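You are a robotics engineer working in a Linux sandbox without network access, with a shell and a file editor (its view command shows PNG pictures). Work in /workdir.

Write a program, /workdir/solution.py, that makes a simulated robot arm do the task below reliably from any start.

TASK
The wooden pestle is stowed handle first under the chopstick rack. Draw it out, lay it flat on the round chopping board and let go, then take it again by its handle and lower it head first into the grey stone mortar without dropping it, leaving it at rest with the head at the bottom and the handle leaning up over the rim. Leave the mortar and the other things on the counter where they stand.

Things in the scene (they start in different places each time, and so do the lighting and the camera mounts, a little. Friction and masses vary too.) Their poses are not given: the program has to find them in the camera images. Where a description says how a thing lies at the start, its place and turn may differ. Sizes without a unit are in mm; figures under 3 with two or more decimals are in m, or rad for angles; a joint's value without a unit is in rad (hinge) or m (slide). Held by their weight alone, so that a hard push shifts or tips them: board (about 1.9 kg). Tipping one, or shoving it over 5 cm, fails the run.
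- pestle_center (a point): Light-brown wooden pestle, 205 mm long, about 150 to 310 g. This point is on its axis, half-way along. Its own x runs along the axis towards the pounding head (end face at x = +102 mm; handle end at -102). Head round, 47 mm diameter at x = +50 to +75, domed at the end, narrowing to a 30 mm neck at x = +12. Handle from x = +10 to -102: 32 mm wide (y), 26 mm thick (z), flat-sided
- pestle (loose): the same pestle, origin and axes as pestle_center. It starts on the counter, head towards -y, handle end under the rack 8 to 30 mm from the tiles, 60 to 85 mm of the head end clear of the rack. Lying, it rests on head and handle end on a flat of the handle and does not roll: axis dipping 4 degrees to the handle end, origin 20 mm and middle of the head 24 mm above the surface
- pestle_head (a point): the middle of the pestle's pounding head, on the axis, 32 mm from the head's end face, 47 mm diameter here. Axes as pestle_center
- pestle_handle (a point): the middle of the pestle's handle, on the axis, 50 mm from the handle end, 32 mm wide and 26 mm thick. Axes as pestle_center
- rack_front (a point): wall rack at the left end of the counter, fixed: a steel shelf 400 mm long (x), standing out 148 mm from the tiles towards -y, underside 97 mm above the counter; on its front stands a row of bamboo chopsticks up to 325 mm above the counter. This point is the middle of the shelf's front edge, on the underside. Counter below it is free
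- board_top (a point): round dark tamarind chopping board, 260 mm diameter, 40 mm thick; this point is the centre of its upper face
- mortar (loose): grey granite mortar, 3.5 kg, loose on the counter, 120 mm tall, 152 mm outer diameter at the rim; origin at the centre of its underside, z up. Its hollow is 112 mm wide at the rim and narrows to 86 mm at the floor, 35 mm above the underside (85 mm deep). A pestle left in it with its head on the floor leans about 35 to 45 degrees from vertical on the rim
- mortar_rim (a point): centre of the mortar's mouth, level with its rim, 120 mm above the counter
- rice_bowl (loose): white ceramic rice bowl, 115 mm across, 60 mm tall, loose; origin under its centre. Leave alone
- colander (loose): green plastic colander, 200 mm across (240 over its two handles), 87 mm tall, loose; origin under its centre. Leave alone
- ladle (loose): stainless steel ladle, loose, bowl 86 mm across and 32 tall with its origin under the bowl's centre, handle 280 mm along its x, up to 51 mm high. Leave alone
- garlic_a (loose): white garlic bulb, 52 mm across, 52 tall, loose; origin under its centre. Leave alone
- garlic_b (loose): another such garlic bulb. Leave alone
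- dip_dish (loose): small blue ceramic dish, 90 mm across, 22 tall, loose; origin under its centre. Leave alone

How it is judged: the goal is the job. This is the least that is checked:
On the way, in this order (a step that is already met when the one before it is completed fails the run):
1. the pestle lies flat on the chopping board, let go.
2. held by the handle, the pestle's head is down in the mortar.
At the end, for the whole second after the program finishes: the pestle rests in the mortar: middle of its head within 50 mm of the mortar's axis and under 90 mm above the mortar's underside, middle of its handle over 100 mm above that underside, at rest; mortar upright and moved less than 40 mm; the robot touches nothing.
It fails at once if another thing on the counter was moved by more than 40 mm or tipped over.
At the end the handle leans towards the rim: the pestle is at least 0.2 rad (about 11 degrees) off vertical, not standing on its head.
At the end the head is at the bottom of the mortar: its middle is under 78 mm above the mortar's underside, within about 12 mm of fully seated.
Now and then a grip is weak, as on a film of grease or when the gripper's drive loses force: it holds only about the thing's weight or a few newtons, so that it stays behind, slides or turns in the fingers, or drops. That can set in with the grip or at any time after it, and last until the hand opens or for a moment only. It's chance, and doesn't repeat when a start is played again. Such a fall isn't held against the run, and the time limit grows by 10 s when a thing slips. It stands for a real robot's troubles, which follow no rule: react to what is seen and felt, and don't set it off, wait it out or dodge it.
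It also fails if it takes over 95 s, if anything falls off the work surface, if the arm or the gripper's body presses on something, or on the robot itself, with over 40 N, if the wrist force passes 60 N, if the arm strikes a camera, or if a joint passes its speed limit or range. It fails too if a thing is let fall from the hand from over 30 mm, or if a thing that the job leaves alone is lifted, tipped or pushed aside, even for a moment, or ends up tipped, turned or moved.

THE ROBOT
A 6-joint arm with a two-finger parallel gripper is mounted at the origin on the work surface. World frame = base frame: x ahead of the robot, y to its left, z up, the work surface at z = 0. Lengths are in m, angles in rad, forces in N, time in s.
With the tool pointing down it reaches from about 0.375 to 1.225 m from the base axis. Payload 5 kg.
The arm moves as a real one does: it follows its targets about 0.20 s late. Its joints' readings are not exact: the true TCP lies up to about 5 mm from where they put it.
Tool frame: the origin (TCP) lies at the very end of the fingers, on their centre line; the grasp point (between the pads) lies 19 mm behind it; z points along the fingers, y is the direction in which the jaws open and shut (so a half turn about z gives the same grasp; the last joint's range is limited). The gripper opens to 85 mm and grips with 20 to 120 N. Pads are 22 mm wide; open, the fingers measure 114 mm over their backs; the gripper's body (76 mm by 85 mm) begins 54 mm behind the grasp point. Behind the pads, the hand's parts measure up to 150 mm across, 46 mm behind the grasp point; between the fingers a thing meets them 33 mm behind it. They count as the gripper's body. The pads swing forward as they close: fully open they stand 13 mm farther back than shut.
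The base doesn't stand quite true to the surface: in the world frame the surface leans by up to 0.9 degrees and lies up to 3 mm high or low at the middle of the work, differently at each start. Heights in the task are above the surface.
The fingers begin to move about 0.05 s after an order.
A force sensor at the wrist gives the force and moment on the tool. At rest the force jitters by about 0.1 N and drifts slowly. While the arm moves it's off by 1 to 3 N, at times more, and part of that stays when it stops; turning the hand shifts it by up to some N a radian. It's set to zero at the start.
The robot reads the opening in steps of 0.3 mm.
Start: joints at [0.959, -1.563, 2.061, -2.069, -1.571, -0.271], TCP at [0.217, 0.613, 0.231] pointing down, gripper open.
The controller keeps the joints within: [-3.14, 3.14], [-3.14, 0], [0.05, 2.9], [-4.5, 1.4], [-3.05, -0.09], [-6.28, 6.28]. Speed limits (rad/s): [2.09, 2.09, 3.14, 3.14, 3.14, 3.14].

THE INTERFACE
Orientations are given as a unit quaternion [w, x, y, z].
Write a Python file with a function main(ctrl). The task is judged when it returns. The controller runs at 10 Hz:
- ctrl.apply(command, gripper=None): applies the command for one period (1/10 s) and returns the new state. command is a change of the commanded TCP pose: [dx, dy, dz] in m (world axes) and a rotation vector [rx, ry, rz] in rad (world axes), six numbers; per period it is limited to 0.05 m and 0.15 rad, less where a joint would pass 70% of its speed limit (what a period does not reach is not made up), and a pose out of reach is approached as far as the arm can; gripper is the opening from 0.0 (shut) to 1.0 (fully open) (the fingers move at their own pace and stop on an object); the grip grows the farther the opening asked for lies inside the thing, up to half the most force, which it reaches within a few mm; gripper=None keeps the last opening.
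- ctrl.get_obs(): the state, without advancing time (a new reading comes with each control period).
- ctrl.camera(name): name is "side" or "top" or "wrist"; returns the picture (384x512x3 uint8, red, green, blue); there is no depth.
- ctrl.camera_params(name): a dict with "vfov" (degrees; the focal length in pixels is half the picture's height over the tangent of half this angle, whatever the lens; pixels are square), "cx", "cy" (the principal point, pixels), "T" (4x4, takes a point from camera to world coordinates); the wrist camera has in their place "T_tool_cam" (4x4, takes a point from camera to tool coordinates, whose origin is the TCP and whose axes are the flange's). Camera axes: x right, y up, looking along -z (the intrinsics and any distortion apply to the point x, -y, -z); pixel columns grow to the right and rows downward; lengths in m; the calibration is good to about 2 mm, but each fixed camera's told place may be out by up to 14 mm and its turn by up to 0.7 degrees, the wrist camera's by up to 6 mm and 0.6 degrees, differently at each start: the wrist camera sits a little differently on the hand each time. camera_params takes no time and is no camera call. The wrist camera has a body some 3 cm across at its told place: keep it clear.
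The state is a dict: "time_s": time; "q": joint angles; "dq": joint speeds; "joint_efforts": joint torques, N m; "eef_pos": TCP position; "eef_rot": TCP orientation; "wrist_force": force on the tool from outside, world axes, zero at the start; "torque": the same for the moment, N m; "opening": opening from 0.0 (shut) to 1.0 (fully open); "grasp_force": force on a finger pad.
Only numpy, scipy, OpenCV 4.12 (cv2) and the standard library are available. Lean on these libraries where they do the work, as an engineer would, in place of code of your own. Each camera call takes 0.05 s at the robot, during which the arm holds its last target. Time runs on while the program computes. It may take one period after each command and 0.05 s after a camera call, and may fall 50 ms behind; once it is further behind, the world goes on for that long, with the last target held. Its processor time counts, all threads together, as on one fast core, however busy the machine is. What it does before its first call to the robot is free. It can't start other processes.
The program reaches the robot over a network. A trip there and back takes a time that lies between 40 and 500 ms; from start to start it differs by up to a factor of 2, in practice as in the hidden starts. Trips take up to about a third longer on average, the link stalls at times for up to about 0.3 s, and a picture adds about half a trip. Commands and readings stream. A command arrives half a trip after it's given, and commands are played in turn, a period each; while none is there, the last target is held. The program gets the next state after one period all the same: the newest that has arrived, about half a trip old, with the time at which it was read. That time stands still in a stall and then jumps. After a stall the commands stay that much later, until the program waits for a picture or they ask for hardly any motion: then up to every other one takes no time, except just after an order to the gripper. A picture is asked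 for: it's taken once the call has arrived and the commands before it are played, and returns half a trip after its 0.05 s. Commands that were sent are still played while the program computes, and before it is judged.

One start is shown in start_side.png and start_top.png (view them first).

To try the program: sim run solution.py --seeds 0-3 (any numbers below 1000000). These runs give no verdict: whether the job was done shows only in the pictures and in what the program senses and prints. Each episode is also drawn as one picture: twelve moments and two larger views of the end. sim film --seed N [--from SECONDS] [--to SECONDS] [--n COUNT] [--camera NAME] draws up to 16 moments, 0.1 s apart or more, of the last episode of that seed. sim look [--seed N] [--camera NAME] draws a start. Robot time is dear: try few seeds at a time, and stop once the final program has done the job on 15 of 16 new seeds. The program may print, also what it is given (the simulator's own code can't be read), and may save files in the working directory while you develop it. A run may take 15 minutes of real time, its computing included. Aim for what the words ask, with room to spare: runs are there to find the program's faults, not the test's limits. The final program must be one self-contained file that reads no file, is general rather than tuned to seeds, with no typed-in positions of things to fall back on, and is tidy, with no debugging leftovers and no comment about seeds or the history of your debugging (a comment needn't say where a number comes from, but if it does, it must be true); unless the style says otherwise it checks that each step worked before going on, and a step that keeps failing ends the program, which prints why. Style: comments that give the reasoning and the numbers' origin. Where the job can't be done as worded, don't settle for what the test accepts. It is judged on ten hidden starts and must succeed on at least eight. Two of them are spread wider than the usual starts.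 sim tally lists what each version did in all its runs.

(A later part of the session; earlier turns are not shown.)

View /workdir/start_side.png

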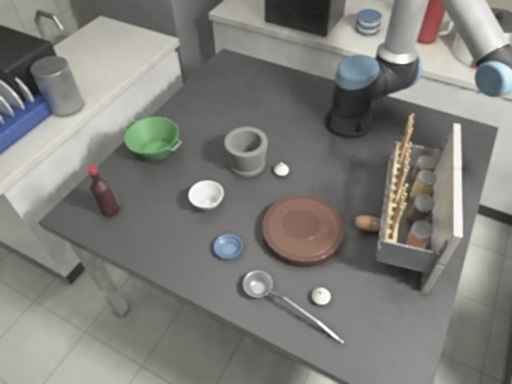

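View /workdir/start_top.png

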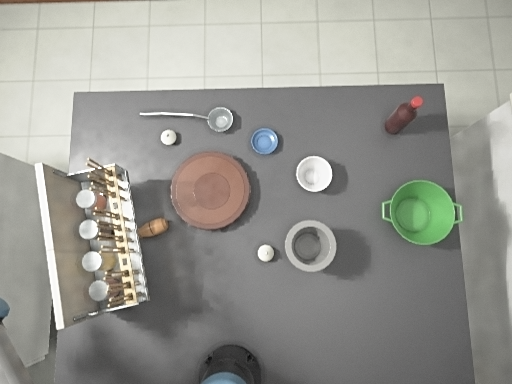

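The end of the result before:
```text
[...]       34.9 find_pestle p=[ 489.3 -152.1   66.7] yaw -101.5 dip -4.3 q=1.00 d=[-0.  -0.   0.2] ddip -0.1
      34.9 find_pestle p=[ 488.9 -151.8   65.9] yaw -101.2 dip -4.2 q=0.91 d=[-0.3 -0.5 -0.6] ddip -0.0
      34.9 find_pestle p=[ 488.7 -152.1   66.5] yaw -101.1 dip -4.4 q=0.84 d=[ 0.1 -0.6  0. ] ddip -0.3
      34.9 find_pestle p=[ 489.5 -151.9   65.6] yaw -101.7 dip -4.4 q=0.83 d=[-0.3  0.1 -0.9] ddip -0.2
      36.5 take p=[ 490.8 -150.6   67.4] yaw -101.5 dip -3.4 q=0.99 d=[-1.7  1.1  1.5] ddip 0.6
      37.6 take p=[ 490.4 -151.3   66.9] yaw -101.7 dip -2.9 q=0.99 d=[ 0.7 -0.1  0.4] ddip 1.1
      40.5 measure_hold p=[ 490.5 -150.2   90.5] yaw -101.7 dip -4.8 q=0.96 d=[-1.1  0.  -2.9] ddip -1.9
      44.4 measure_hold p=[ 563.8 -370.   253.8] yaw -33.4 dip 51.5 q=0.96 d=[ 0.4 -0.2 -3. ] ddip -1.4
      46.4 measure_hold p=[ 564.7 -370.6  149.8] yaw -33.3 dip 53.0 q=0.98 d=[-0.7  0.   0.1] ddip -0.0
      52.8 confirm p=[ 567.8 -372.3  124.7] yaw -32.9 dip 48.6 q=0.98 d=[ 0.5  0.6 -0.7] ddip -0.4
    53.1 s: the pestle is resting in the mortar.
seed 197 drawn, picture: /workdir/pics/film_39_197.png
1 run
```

```bash
cd /workdir && cat solution.py
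```

View /workdir/pics/film_34_138.png

```text
"""Draw the pestle from under the rack, lay it on the board, and set it in the mortar.

The top camera gives rough places. The wrist camera, calibrated on the finger pads, then
fits the outlines of board, mortar and pestle to about 2 mm. Heights come from those fits
and not from touch: a fingertip on the board measured over 30 N/mm, so with the delay of
arm and link even a 10 mm/s probe passes the 60 N limit.

The hand never rolls, so its pose is (x, y, z, yaw, lean). Its x axis, the camera's side,
always points to the pestle's head; a positive lean tips the hand's body towards the head.
Sizes of things are those of the task description unless a comment says otherwise.
"""
from collections import namedtuple

import cv2
import numpy as np
from scipy.optimize import least_squares
from scipy.spatial.transform import Rotation
from scipy.stats import qmc, theilslopes

MM = 1e-3
DEG = np.pi / 180
UP = np.array([0.0, 0.0, 1.0])
ATTEMPTS = 4                    # per step; more would not fit in the time allowed


class Setback(Exception):
    """A step did not work; the pestle is to be found and taken again."""


class Bump(Setback):
    """The wrist felt a contact that was not planned."""


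class WeakGrip(Setback):
    """The force on the pads has just fallen away."""


class GiveUp(Exception):
    """The job cannot go on."""


# ---------------------------------------------------------------- geometry

def pose(position=(0, 0, 0), yaw=0.0, dip=0.0, roll=0.0):
    """4x4 pose whose x axis heads towards yaw and points down by dip."""
    T = np.eye(4)
    T[:3, :3] = Rotation.from_euler("ZYX", [yaw, dip, roll]).as_matrix()
    T[:3, 3] = position
    return T


def apply(T, points):
    return np.asarray(points) @ T[:3, :3].T + T[:3, 3]


def yaw_of(T):
    return np.arctan2(T[1, 0], T[0, 0])


def dip_of(T):
    return -np.arcsin(np.clip(T[2, 0], -1, 1))


def heading(yaw):
    return np.array([np.cos(yaw), np.sin(yaw), 0.0])


def bearing(v):
    return np.arctan2(v[1], v[0])


def across(a, b):
    """Horizontal distance."""
    return np.linalg.norm(a[..., :2] - b[..., :2], axis=-1)


def on_axis(pestle, x):
    return apply(pestle, [x, 0, 0])


def pestle_at(point, x, yaw, dip):
    """Pose of a pestle whose axis passes through point at its own x."""
    return pose(point, yaw, dip) @ pose([-x, 0, 0])


def hand_matrix(hand):
    return pose(hand[:3], hand[3], hand[4], np.pi)


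def backed(hand, distance):
    """The hand pose drawn back along its fingers."""
    return np.r_[hand[:3] - distance * hand_matrix(hand)[:3, 2], hand[3:]]


def raised(hand, height):
    return hand + [0, 0, height, 0, 0]


# ------------------------------------------------------------------ models
# Each model is a list of convex parts, written in mm.

def circle(radius, z, n=48):
    a = np.linspace(0, 2 * np.pi, n, endpoint=False)
    return np.c_[radius * np.cos(a), radius * np.sin(a), np.full(n, z)] * MM


def box(xs, ys, zs):
    return np.array([(x, y, z) for x in xs for y in ys for z in zs]) * MM


# The pestle's dome, bulge and bevels were fitted to wrist pictures of it lying on the board.
# Round things are drawn as polygons, a little under their stated radius.
HEAD_PROFILE = [(101.5, 12.6), (91.4, 21), (75, 23.5), (50, 23.5), (36.4, 22.4), (12, 14.7)]     # (x, radius)
PESTLE = [np.vstack([circle(r, x, 32)[:, [2, 0, 1]] for x, r in HEAD_PROFILE]),
          np.vstack([box((-99.3, 10), (-15.6, 15.6), (-9.5, 9.5)), box((-99.3, 10), (-12.4, 12.4), (-12.7, 12.7)),
                     box((-102.5,), (-12.4, 12.4), (-9.5, 9.5))])]
PESTLE_ROLLS = [[apply(pose(roll=roll * DEG), part) for part in PESTLE] for roll in (0, 45, 90, 135)]   # after a fall
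BOARD = [np.vstack([circle(127, 0), circle(129.3, -2), circle(129.3, -38)])]
MORTAR_RIM = [circle(75.6, 0), circle(55.7, 0)]
# The gripping faces of the open pads; their sides mirror what is behind them. The gap is not
# the stated 85 mm but the one with which the board's height, as seen, agreed with slow touches.
OPEN_PADS = [np.vstack([box((-x, x), (y,), (z, -50.5)) for x, z in ((7.6, -13), (9.7, -13.9), (10.6, -16))])
             for y in (-43.75, 43.75)]

TIP_X, HEAD_X, END_X = 102.5 * MM, 70 * MM, -102.5 * MM
HEAD_HEIGHT, LYING_DIP = 24 * MM, -4 * DEG
BOARD_RADIUS, BOARD_HEIGHT = 130 * MM, 40 * MM
MORTAR_RADIUS, MORTAR_HEIGHT, MORTAR_DEPTH = 76 * MM, 120 * MM, 85 * MM
SHELF_HEIGHT, RACK_HEIGHT = 97 * MM, 325 * MM
SHELF_X = TIP_X - 60 * MM       # the farthest that the shelf reaches along the stowed pestle

# Balls (x, y, z, radius; tool frame) around camera, knuckles, gripper body and wrist.
HAND_BALLS = np.array([(72, -23, -143, 20), (0, -55, -65, 20), (0, 55, -65, 20), (0, 0, -115, 45),
                       (0, 0, -170, 45), (0, 0, -230, 50), (0, 0, -290, 60)]) * MM


def hand_hulls(opening):
    """Convex parts (tool frame) that cover what the hand hides from the wrist camera."""
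    gap, tip = 42.5 * opening, -13 * opening ** 2.5         # the pads swing back as they open
    hulls = [box((-20, 20), (-45, 45), (-85, -120))]
    for s in (-1, 1):
        hulls.append(np.vstack([box((-14, 14), (s * (gap + 2), s * (gap + 30)), (tip - 42,)),
                                box((-20, 20), (s * 8, s * 70), (-95,))]))
        hulls.append(np.vstack([box((-11, 11), (s * gap, s * (gap + 7.5)), (tip, tip - 50)),
                                box((-8, 8), (s * (gap + 15),), (tip - 12, tip - 50))]))
    return hulls


# ------------------------------------------------------------------ vision

def disc(radius):
    return cv2.getStructuringElement(cv2.MORPH_ELLIPSE, (2 * radius + 1,) * 2)


def ramp(x, zero, one):
    return np.clip((x - zero) / (one - zero), 0, 1)


def pixels(image, uv):
    """Bilinear samples of an image at an (n, m, 2) array of pixel positions."""
    return cv2.remap(image, uv.astype(np.float32, copy=False), None, cv2.INTER_LINEAR)


# Map of the counter within the arm's working range, 3 mm a cell.
CELL = 3 * MM
GRID = np.dstack(np.meshgrid(np.arange(0.1, 1.0, CELL), np.arange(-0.7, 0.65, CELL))).astype(np.float32)


class View:
    """One picture together with the pose T of the camera that took it."""

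    def __init__(self, image, params, T):
        self.T = T
        self.focal = image.shape[0] / 2 / np.tan(params["vfov"] * DEG / 2)
        self.centre = np.array([params["cx"], params["cy"]])
        self.rgb = cv2.GaussianBlur(image.astype(np.float32) / 255, (0, 0), 0.7)
        hue, saturation, value = cv2.split(cv2.cvtColor(self.rgb, cv2.COLOR_RGB2HSV))
        self.hue = np.where(hue > 180, hue - 360, hue)
        # 0..1 for brown. In the pictures wood is over 0.3 saturated, counter and hand under 0.2.
        self.wood = ramp(saturation, 0.15, 0.30) * ramp(value, 0.1, 0.2) * (np.abs(self.hue - 25) < 35)
        self.clear = np.zeros(image.shape[:2], np.uint8)
        self.clear[4:-4, 4:-4] = 1

    def project(self, points):
        q = (np.asarray(points) - self.T[:3, 3]) @ self.T[:3, :3]
        return self.centre + self.focal * q[..., :2] * [1, -1] / np.maximum(-q[..., 2:], 0.01)

    def hide(self, hulls):
        """Mark what lies behind these convex parts, and 3 pixels more, as unseen."""
        for points in hulls:
            hull = cv2.convexHull(self.project(points).astype(np.int32))
            cv2.fillConvexPoly(self.clear, hull, 0)
            cv2.polylines(self.clear, [hull], True, 0, 7)

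    def plan(self, image, z):
        """An image of this view's size, laid out on GRID as if all of it stood at height z."""
        return pixels(image, self.project(np.dstack([GRID, np.full(GRID.shape[:2], z)])))

    def board_hue(self, board):
        return np.median(pixels(self.hue, self.project(board + circle(80, 0))[None]))

    def pale_wood(self, board_hue):
        """0..1 for pestle and bamboo, which measured 10 degrees or more yellower than the board."""
        return (self.wood * ramp(self.hue - board_hue, 2, 6)).astype(np.float32)


def best_cell(score, z):
    _, best, _, (column, row) = cv2.minMaxLoc(score)
    return np.r_[GRID[row, column], z], best


def spot_board(view):
    """The board-sized disc that is fullest of brown, then its edge, as glare can bleach one side."""
    kernel = disc(int(BOARD_RADIUS / CELL)).astype(np.float32)
    centre, filled = best_cell(cv2.filter2D(view.plan(view.wood, BOARD_HEIGHT), -1, kernel / kernel.sum()), BOARD_HEIGHT)
    if filled < 0.5:
        raise GiveUp("the top camera shows no chopping board")
    return fit([view], [view.wood], BOARD, pose(centre), (20, 20, 0))[0][:3, 3]


def spot_mortar(view):
    """Grey on grey, so go by shape: the place where edges follow both circles of the rim."""
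    grey = np.log(view.plan(view.rgb[..., 1].copy(), MORTAR_HEIGHT) + 0.04)
    gx, gy = cv2.Sobel(grey, -1, 1, 0, scale=1 / 8), cv2.Sobel(grey, -1, 0, 1, scale=1 / 8)
    size = (np.hypot(gx, gy) + 0.015) ** 2
    cos2, sin2 = (gx * gx - gy * gy) / size, 2 * gx * gy / size     # doubled angle: either contrast counts
    x, y = np.meshgrid(*[np.arange(-28, 29) * CELL] * 2)
    angle, scores = 2 * np.arctan2(y, x), []
    for radius in (MORTAR_RADIUS, 56 * MM):
        ring = np.exp(-0.5 * ((np.hypot(x, y) - radius) / (2.2 * MM)) ** 2)
        ring /= ring.sum()
        scores.append(cv2.filter2D(cos2, -1, ring * np.cos(angle)) + cv2.filter2D(sin2, -1, ring * np.sin(angle)))
    centre, score = best_cell(np.minimum(*scores), MORTAR_HEIGHT)
    if score < 0.35:
        raise GiveUp("the top camera shows no mortar")
    return centre


def blobs(mask):
    """Masks of the blobs over 20 mm wide and over 1500 mm2: chopsticks are thinner."""
    count, labels, stats, _ = cv2.connectedComponentsWithStats(cv2.morphologyEx(mask.astype(np.uint8), cv2.MORPH_OPEN, disc(3)))
    return [labels == i for i in range(1, count) if stats[i, cv2.CC_STAT_AREA] * CELL ** 2 > 1500 * MM ** 2]


def long_axis(blob):
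    """The two ends of a blob's long axis."""
    points = GRID[blob].astype(float)
    middle, axis = points.mean(0), np.linalg.eigh(np.cov(points.T))[1][:, 1]
    along = (points - middle) @ axis
    return middle + along.min() * axis, middle + along.max() * axis


def spot_stowed_pestle(view, board):
    """Pose of the pestle under the rack, and the direction in which the rack faces."""
    pale = view.plan(view.pale_wood(view.board_hue(board)), HEAD_HEIGHT) > 0.7

    def lone(blob):
        """A head (about 4300 mm2 in the pictures) has bare counter round it; rack wood has more wood."""
        around = cv2.dilate(blob.astype(np.uint8), disc(9)) > cv2.dilate(blob.astype(np.uint8), disc(3))
        return -pale[around].mean() - 0.3 * abs(np.log(blob.sum() * CELL ** 2 / (4300 * MM ** 2))) \
            - 0.5 * across(GRID[blob].mean(0), board[:2])

    found = blobs(pale)
    if not found:
        raise GiveUp("the top camera shows no pestle")
    head = max(found, key=lone)
    tip, root = sorted(long_axis(head), key=lambda end: end[1])          # the head is towards -y
    pestle = pestle_at(np.r_[tip, HEAD_HEIGHT], TIP_X, bearing(tip - root), LYING_DIP)

    # The foremost bamboo to either side of the pestle runs parallel to the shelf's edge.
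    bamboo = GRID[pale & (cv2.dilate(head.astype(np.uint8), disc(3)) == 0)]
    ahead, aside = ((bamboo - root) @ pose(yaw=yaw_of(pestle))[:2, :2]).T
    strips = [(y, ahead[(np.abs(aside - y) < 5 * MM) & (np.abs(ahead) < 0.15)]) for y in np.arange(-0.2, 0.2, 0.01)]
    front = np.array([(xs.max(), y) for y, xs in strips if len(xs)])
    if len(front) < 8:
        raise GiveUp("the top camera shows no rack over the pestle")
    return pestle, heading(yaw_of(pestle) - np.arctan(theilslopes(*front.T)[0]))


def outline(view, parts, T, solid):
    """Points about 4 pixels apart on the outline of convex parts at pose T: their place on
    the model and their outward normal in the picture. Parts of a solid hide each other."""
    flat = [view.project(apply(T, part)).astype(np.float32) for part in parts]
    rings = [cv2.convexHull(uv, returnPoints=False)[:, 0] for uv in flat]
    points, normals = [], []
    for k, (part, uv, ring) in enumerate(zip(parts, flat, rings)):
        ring = np.r_[ring, ring[0]]
        side = np.diff(uv[ring], axis=0)
        length = np.linalg.norm(side, axis=1) + 1e-3
        run = np.r_[0, np.cumsum(length)]
        at = np.arange(0, run[-1], max(4, run[-1] / 200))
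        i = np.searchsorted(run[:-1], at, side="right") - 1
        share = ((at - run[i]) / length[i])[:, None]
        P = part[ring[i]] * (1 - share) + part[ring[i + 1]] * share
        seen = view.project(apply(T, P))
        keep = pixels(view.clear, seen[None])[0] > 0
        for j in range(len(parts)):
            if solid and j != k:
                hull = flat[j][rings[j]]
                keep &= np.array([cv2.pointPolygonTest(hull, tuple(p), True) < -1 for p in seen])
        points.append(P[keep])
        normals.append((side[i] * [-1, 1] / length[i, None])[keep, ::-1])
    return np.vstack(points), np.vstack(normals)


def edge_strength(inner, outer):
    """Colour step between samples, relative to their brightness so that shade counts alike."""
    step = inner - outer
    return np.sqrt(np.einsum("...k,...k", step, step)) / (inner[..., 1] + outer[..., 1] + 0.3)


TRIALS = 2 * qmc.Sobol(5, seed=1).random(1024) - 1


def fit(views, tints, parts, guess, shift, yaw=0.0, dip=0.0, about=0.0, solid=True):
    """Fit a model's outline to the edges in one or more views.

    The guess may be out by shift (mm along its own axes) and by yaw and dip (degrees, about
    its own x = about). tints are 0..1 maps (or None) that are high on the thing. Colour
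    bleeds over outlines, so it only guides a shrinking search; robust least squares on the
    edges then settles the pose. Returns the pose and its support, the share of the visible
    outline that lies on an edge with the thing's tint inside."""
    spread = np.r_[np.multiply(shift, MM), yaw * DEG, dip * DEG]
    before, after = guess @ pose([about, 0, 0]), pose([-about, 0, 0])
    x = np.zeros(5)                                  # in units of the spread

    def placed(x):
        d = x * spread
        return before @ pose(d[:3], d[3], d[4]) @ after

    def outlines():
        found = [(view, tint, *outline(view, parts, placed(x), solid)) for view, tint in zip(views, tints)]
        return [f for f in found if len(f[2]) >= 12]

    for width, gap in ((1, 3), (0.5, 2.5), (0.25, 2), (0.12, 1.5)):
        trials = np.vstack([np.zeros(5), TRIALS * width])
        score = -0.02 * ((x + trials) ** 2).sum(1)
        for view, tint, P, normal in outlines():
            thin = slice(None, None, len(P) // 80 + 1)
            P, normal = P[thin], normal[thin].astype(np.float32)
            uv = view.project(apply(placed(x), P))
            slope = np.array([view.project(apply(placed(x + 0.1 * e), P)) - uv for e in np.eye(5)]) / 0.1
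            moved = (uv + np.tensordot(trials, slope, 1)).astype(np.float32)
            inner, outer = moved - gap * normal, moved + gap * normal
< truncated lines 345-732 >
...."""
        return (points - self.rack_front) @ self.rack_normal

    def room(self, hand):
        """Least clearance of the hand from rack, mortar and board, and of the wrist from the
        0.28 m circle round the base inside which the arm is folded too tightly."""
        centres, radii = apply(hand_matrix(hand), HAND_BALLS[:, :3]), HAND_BALLS[:, 3]
        z = centres[:, 2]
        gaps = [(self.rack_gap(centres), np.maximum(SHELF_HEIGHT - z, z - RACK_HEIGHT)),
                (across(centres, self.mortar) - MORTAR_RADIUS, z - self.mortar[2]),
                (across(centres, self.board) - BOARD_RADIUS, z - self.board[2])]
        clear = min((np.linalg.norm(np.maximum(gap, 0), axis=0) - radii).min() for gap in gaps)
        return min(clear, np.linalg.norm(centres[-1, :2]) - 0.28)

    @staticmethod
    def grasp(pestle, grip, lean):
        return backed(np.r_[on_axis(pestle, grip.x), yaw_of(pestle), lean], -grip.past)

    def hand_for(self, pestle):
        """The hand pose that puts the held pestle at a pose."""
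        T = pestle @ np.linalg.inv(self.held)
        return np.r_[T[:3, 3], yaw_of(T), dip_of(T)]

    def laid(self, yaw):
        return pestle_at(self.board + HEAD_X * heading(yaw) + HEAD_HEIGHT * UP, HEAD_X, yaw, LYING_DIP)

    def laying_yaw(self):
        """The turn on the board that leaves room for both grips, with least turning from the present one."""
        def merit(yaw):
            pestle = self.laid(yaw)
            second = self.grasp(pestle, HANDLE_GRIP, LYING_DIP + HANDLE_LEANS[0])
            room = min(self.room(hand) for hand in (self.hand_for(pestle), second, backed(second, 0.1)))
            return min(room, 30 * MM) - 5 * MM * abs(yaw - self.arm.hand[3])
        return max(self.arm.hand[3] + np.arange(-120, 121, 10) * DEG, key=merit)

    def seat(self, yaw, dip, gap=0.0):
        """Pose in the mortar with the head gap above the floor and the handle 5 mm off the rim,
        or as near the rim as the wall lets it be. Let go there, the pestle hardly moves."""
        # The rim's inner edge is 56 mm from the axis and 52 mm above the seated head's middle;
        # the shaft is 15 mm in radius there.
        offset = max((20 + 52 * np.cos(dip)) / np.sin(dip) - 56, -14) * MM
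        pestle = pestle_at(self.mortar + offset * heading(yaw), HEAD_X, yaw, dip)
        lowest = apply(pestle, PESTLE[0])[:, 2].min()
        return pose((self.mortar[2] - MORTAR_DEPTH + gap - lowest) * UP) @ pestle

    # ---- acting

    def travel(self, hand):
        """Move the empty hand, opening it; over the mortar, and a pestle standing in it, if they are near the way."""
        start, legs = self.arm.hand, [(hand, FAST)]
        safe = self.mortar[2] + (0.11 if self.in_mortar() else 0.04)
        line = np.linspace(start[:3], hand[:3], 20)
        if np.any((across(line, self.mortar) < 0.17) & (line[:, 2] < safe)):
            legs[:0] = [(raised(end, max(safe - end[2], 0)), FAST) for end in (start, hand)]
        self.arm.move(*legs, width=STROKE)

    def take(self, grip, leans):
        """Close in on the pestle along the fingers, measuring it from two distances, and grip it."""
        rooms = [self.room(self.grasp(self.pestle, grip, lean)) for lean in leans]
        lean = leans[np.argmax(np.minimum(rooms, 0))]
        if max(rooms) < -15 * MM:
            raise GiveUp("the pestle lies where the hand has no room")
        # A pestle that lies flat has a known dip; leaving that out steadies the fit.
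        flat = self.on_one_level(self.pestle)
        views = []
        for distance, shift, turn in ((0.14, (15, 15, 12), 10), (0.06, (5, 5, 5), 3)):
            self.travel(backed(self.grasp(self.pestle, grip, lean), distance))
            views.append(self.look())
            guess = pose(self.pestle[:3, 3], yaw_of(self.pestle), LYING_DIP if flat else dip_of(self.pestle))
            pestle, support = self.fit_pestle(views, guess, shift, turn, 1 if flat else turn, grip.x)
            if support < SUPPORT:
                raise Setback("the pestle is not where it was expected")
            self.pestle = pestle
        hand = self.grasp(self.pestle, grip, lean)
        if across(hand, self.board) < BOARD_RADIUS:     # its height is the better known: keep the pads' corners off it
            hand[2] = max(hand[2], self.board[2] + 2.5 * MM + 10 * MM * abs(np.sin(lean)))
        self.arm.move((backed(hand, 0.045), NEAR), (backed(hand, 0.008), NEAR), (hand, (0.03, 0.2)), width=grip.opening)
        self.grip, self.grip_x, self.taken_at = grip, grip.x, hand
        self.arm.grip(grip.low, grip.high)
        # Closing centres the pestle between the pads and squares it to them.
        self.held = np.linalg.inv(hand_matrix(hand)) @ pestle_at(on_axis(self.pestle, grip.x), grip.x, hand[3], dip_of(self.pestle))

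    def lower(self, hand, reach=18 * MM):
        """Go down to the hand pose at which the pestle all but rests on what is under it.

        It lands early if it has slid in the fingers, which can happen unnoticed and by up to
        16 mm before the pads lose it. In a full grip that presses with 35 N for each further mm.
        So the last stretch (reach) is done with a loosened grip, in which it slides back."""
        arm = self.arm
        arm.watching = False
        if arm.hand[2] > hand[2] + reach + 3 * MM:
            arm.move((raised(hand, reach), NEAR), bump=2 * BUMP)
        arm.loosen(self.grip.slack)
        try:
            arm.move((hand, CREEP))
        except Bump:
            self.report("the pestle landed early")

    def let_go(self):
        """Open the hand and back it off along the fingers."""
        self.arm.rest()
        if self.held is not None:
            self.pestle, self.held = self.arm.measured() @ self.held, None
        self.arm.release()
        self.arm.move((backed(self.arm.hand, 0.06), CARRY))

    def draw_out(self):
        """Slide the pestle out head up, along its own axis. At 17 degrees, with the axis 58 mm high
        at the shelf's edge, it clears both the shelf and a board 30 mm from its head by about 15 mm."""
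        yaw, end = yaw_of(self.pestle), on_axis(self.pestle, END_X)
        under = -self.rack_gap(end) / max(heading(yaw) @ self.rack_normal, 0.5)
        if under < -20 * MM:
            lifted = pose((self.board[2] + 0.045 - min(end[2], on_axis(self.pestle, HEAD_X)[2] - 0.01)) * UP) @ self.pestle
            self.arm.move((self.hand_for(lifted), NEAR))
            return
        edge = end + under * heading(yaw)
        edge[2] = self.counter + 58 * MM
        # Tipping brings the hand's body nearer the rack, so deep under it, pull while tipping.
        pull = np.clip(under - 0.115, 0, 0.025)
        tipped, out = (self.hand_for(pestle_at(edge, END_X + left, yaw, -17 * DEG)) for left in (under - pull, min(-20 * MM, under)))
        self.arm.move((tipped, (0.06, 0.3)), (out, (0.12, 0.5)))

    def lay_on_board(self):
        """First half of the job: take the pestle by its head and lay it on the board."""
        self.take(HEAD_GRIP, HEAD_LEANS)
        if self.counter is None:    # first grip: the pestle as it was stowed tells where counter and shelf are
            self.counter = on_axis(self.pestle, HEAD_X)[2] - HEAD_HEIGHT
            self.rack_front = on_axis(self.pestle, SHELF_X)
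        self.draw_out()
        if not self.head_is_steady():
            raise Setback("the pestle moved in the fingers")
        # 55 mm over the board the pestle passes above the garlic even if its handle sags, and the
        # camera above the mortar. Should the grip weaken now, the board is the place to go anyway.
        laid = self.laid(self.laying_yaw())
        over = raised(self.hand_for(laid), 0.055)
        start = self.arm.hand
        level = np.r_[start[:2] + 0.15 * (over - start)[:2], max(over[2], start[2]), start[3], over[4]]
        try:
            self.arm.move((level, CARRY), (over, CARRY))
        except WeakGrip as why:
            self.report(why)
            self.arm.move((over, CARRY))
        self.arm.watching = False
        if not self.head_is_steady():
            self.report("the pestle moved in the fingers")
        self.lower(raised(self.hand_for(laid), GAP))
        self.let_go()
        self.travel(self.above(self.board, over[3], 0.14))
        self.confirm(laid, (12, 12, 5), 8, 3)

    def set_in_mortar(self):
        """Second half: take the pestle by its handle and lower it head first into the mortar."""
        inside = self.in_mortar()
        self.take(HANDLE_GRIP, min(dip_of(self.pestle), 50 * DEG) + HANDLE_LEANS)
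        self.arm.move((raised(self.arm.hand, 0.025), NEAR))
        if self.measure_hold() > 12 * MM:
            raise Setback("the pestle did not come up with the hand")
        if not inside:
            self.carry_to_mortar()
        self.lower_into_mortar()
        yaw = self.arm.hand[3]
        self.travel(self.above(self.mortar - 0.02 * heading(yaw), yaw, 0.15))
        self.confirm(self.seat(yaw, 49 * DEG), (10, 12, 12), 10, 8, HEAD_X)

    def carry_to_mortar(self):
        """Rise and tip in place, then cross over, high enough for the pestle to pass the rim even if
        it swings down to hang from the fingers. Its head points away from the base, which unfolds the arm."""
        arm = self.arm
        over = self.hand_for(self.seat(bearing(self.mortar), SEAT_DIP))
        over[2] = self.mortar[2] + TIP_X - self.grip_x + 10 * MM
        start = arm.hand
        try:
            arm.move((raised(start, 0.06), CARRY), (np.r_[start[:2], over[2], start[3], (start[4] + over[4]) / 2], CARRY), (over, CARRY))
        except (WeakGrip, Bump) as why:
            # It may hang from the very end of its handle by now. The mortar is still the place to go.
            self.report(why)
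            over[2] = self.mortar[2] + TIP_X - END_X + 5 * MM
            arm.watching = False
            arm.move((np.r_[arm.hand[:2], over[2], arm.hand[3:]], (0.12, 0.5)), (over, (0.12, 0.6)))
        self.measure_hold()

    def lower_into_mortar(self):
        """Lower the pestle straight down, check how it sits in the fingers just short of the floor, and seat it."""
        arm, yaw = self.arm, self.arm.hand[3]
        arm.watching = False        # from here on, going ahead is the best answer to a weak grip

        def seated(may_tilt):
            # One that has swung down is tilted back once, if the grip is holding it now. Else it goes in as it hangs.
            dip = self.held_dip()
            if dip < SEAT_DIP + 6 * DEG or (may_tilt and dip < 78 * DEG and arm.firm()):
                dip = SEAT_DIP
            return self.hand_for(self.seat(yaw, min(dip, 89 * DEG), GAP))

        for attempt in range(3):
            hand = raised(seated(attempt == 0), 18 * MM)
            try:
                arm.move((np.r_[hand[:2], max(arm.hand[2], hand[2]), hand[3:]], NEAR), (hand, (0.1, 0.5)))
            except Bump as why:
                self.report(why)
                self.measure_hold()
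                continue
            if self.measure_hold() < 12 * MM:
                break
        self.lower(seated(False))
        self.seated_by_hand = True
        if self.held_dip() > 70 * DEG:
            # Too steep to be sure to lean: draw the hand back, so that the wall holds the head and
            # tips the pestle. The handle would meet the rim with the fingers over 60 mm off the axis.
            arm.move((np.r_[self.mortar[:2] - 57 * MM * heading(yaw)[:2], arm.hand[2:]], (0.04, 0.2)))
        self.let_go()

    def landing(self):
        """Hand pose at which a pestle held by its head can be put down: with the head well on the
        board or well off it, as from the edge it would fall 40 mm, and the fingers need room to open."""
        pestle = self.arm.target @ self.held
        place = on_axis(pestle, self.grip_x)
        if self.rack_gap(on_axis(pestle, END_X)) < 0:
            way = -pestle[:3, 0]                        # under the shelf it can only go back
        else:
            way = heading(bearing(self.board - place))
        spot = next(p for p in place + np.arange(0, 0.2, 0.005)[:, None] * way
                    if not -30 * MM < across(p, self.board) - BOARD_RADIUS < 58 * MM)
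        over = self.arm.hand + np.r_[spot - place, 0, 0]
        floor = self.board[2] if across(spot, self.board) < BOARD_RADIUS else self.counter
        return over, raised(over, min(floor + HEAD_HEIGHT + GAP - spot[2], 0))

    def put_down(self):
        """After a setback, free the hand without dropping the pestle: the next grip may be sound."""
        arm = self.arm
        arm.watching = False
        try:
            if arm.gripped is not None and not arm.lost():
                if self.grip is HEAD_GRIP:
                    over, down = self.landing()
                    arm.move((over, NEAR), bump=2 * BUMP)
                    self.lower(down)
                elif np.linalg.norm(arm.hand[:3] - self.taken_at[:3]) < 0.04:
                    self.lower(raised(self.taken_at, GAP))
                elif across(on_axis(arm.target @ self.held, HEAD_X), self.mortar) < 2 * MORTAR_RADIUS:
                    # How it hangs is not known. Take it as hanging straight down from where it was
                    # gripped, and feel for the floor with a loosened grip once the head is inside.
                    self.lower(np.r_[self.mortar[:2], self.mortar[2] - MORTAR_DEPTH + TIP_X - self.grip_x, arm.hand[3:]], reach=0.05)
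                else:
                    raise GiveUp("there is no safe place for the pestle, which is still in the hand")
        except Setback as why:
            self.report(why)
        self.let_go()

    def report(self, text):
        print("%.1f s: %s." % (self.arm.state["time_s"], text))

    def repeat(self, action, done, name):
        for _ in range(ATTEMPTS):
            try:
                action()
            except Setback as why:
                self.report(why)
                self.put_down()
                self.find_pestle()
            if done():
                self.report("the pestle is " + name)
                return
        raise GiveUp("after %d attempts the pestle is not %s" % (ATTEMPTS, name))

    def run(self):
        self.survey()
        self.repeat(self.lay_on_board, self.lies_on_board, "flat on the board")
        self.repeat(self.set_in_mortar, lambda: self.seated_by_hand and self.rests_in_mortar(), "resting in the mortar")


def warm_up():
    """Touching fresh memory took seconds of the robot's time, so claim it before the clock
    starts. Freeing one large block first makes the allocator keep the rest for reuse."""
    cv2.setNumThreads(1)
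    np.ones(31 * 2 ** 20, np.uint8)
    blocks = [np.ones(2 ** 20, np.uint8) for _ in range(100)]
    del blocks[:-1]
    return blocks


def main(ctrl):
    reserve = warm_up()
    try:
        Job(ctrl).run()
    except (GiveUp, Setback) as why:
        print("Stopped: %s." % why)
    del reserve
```

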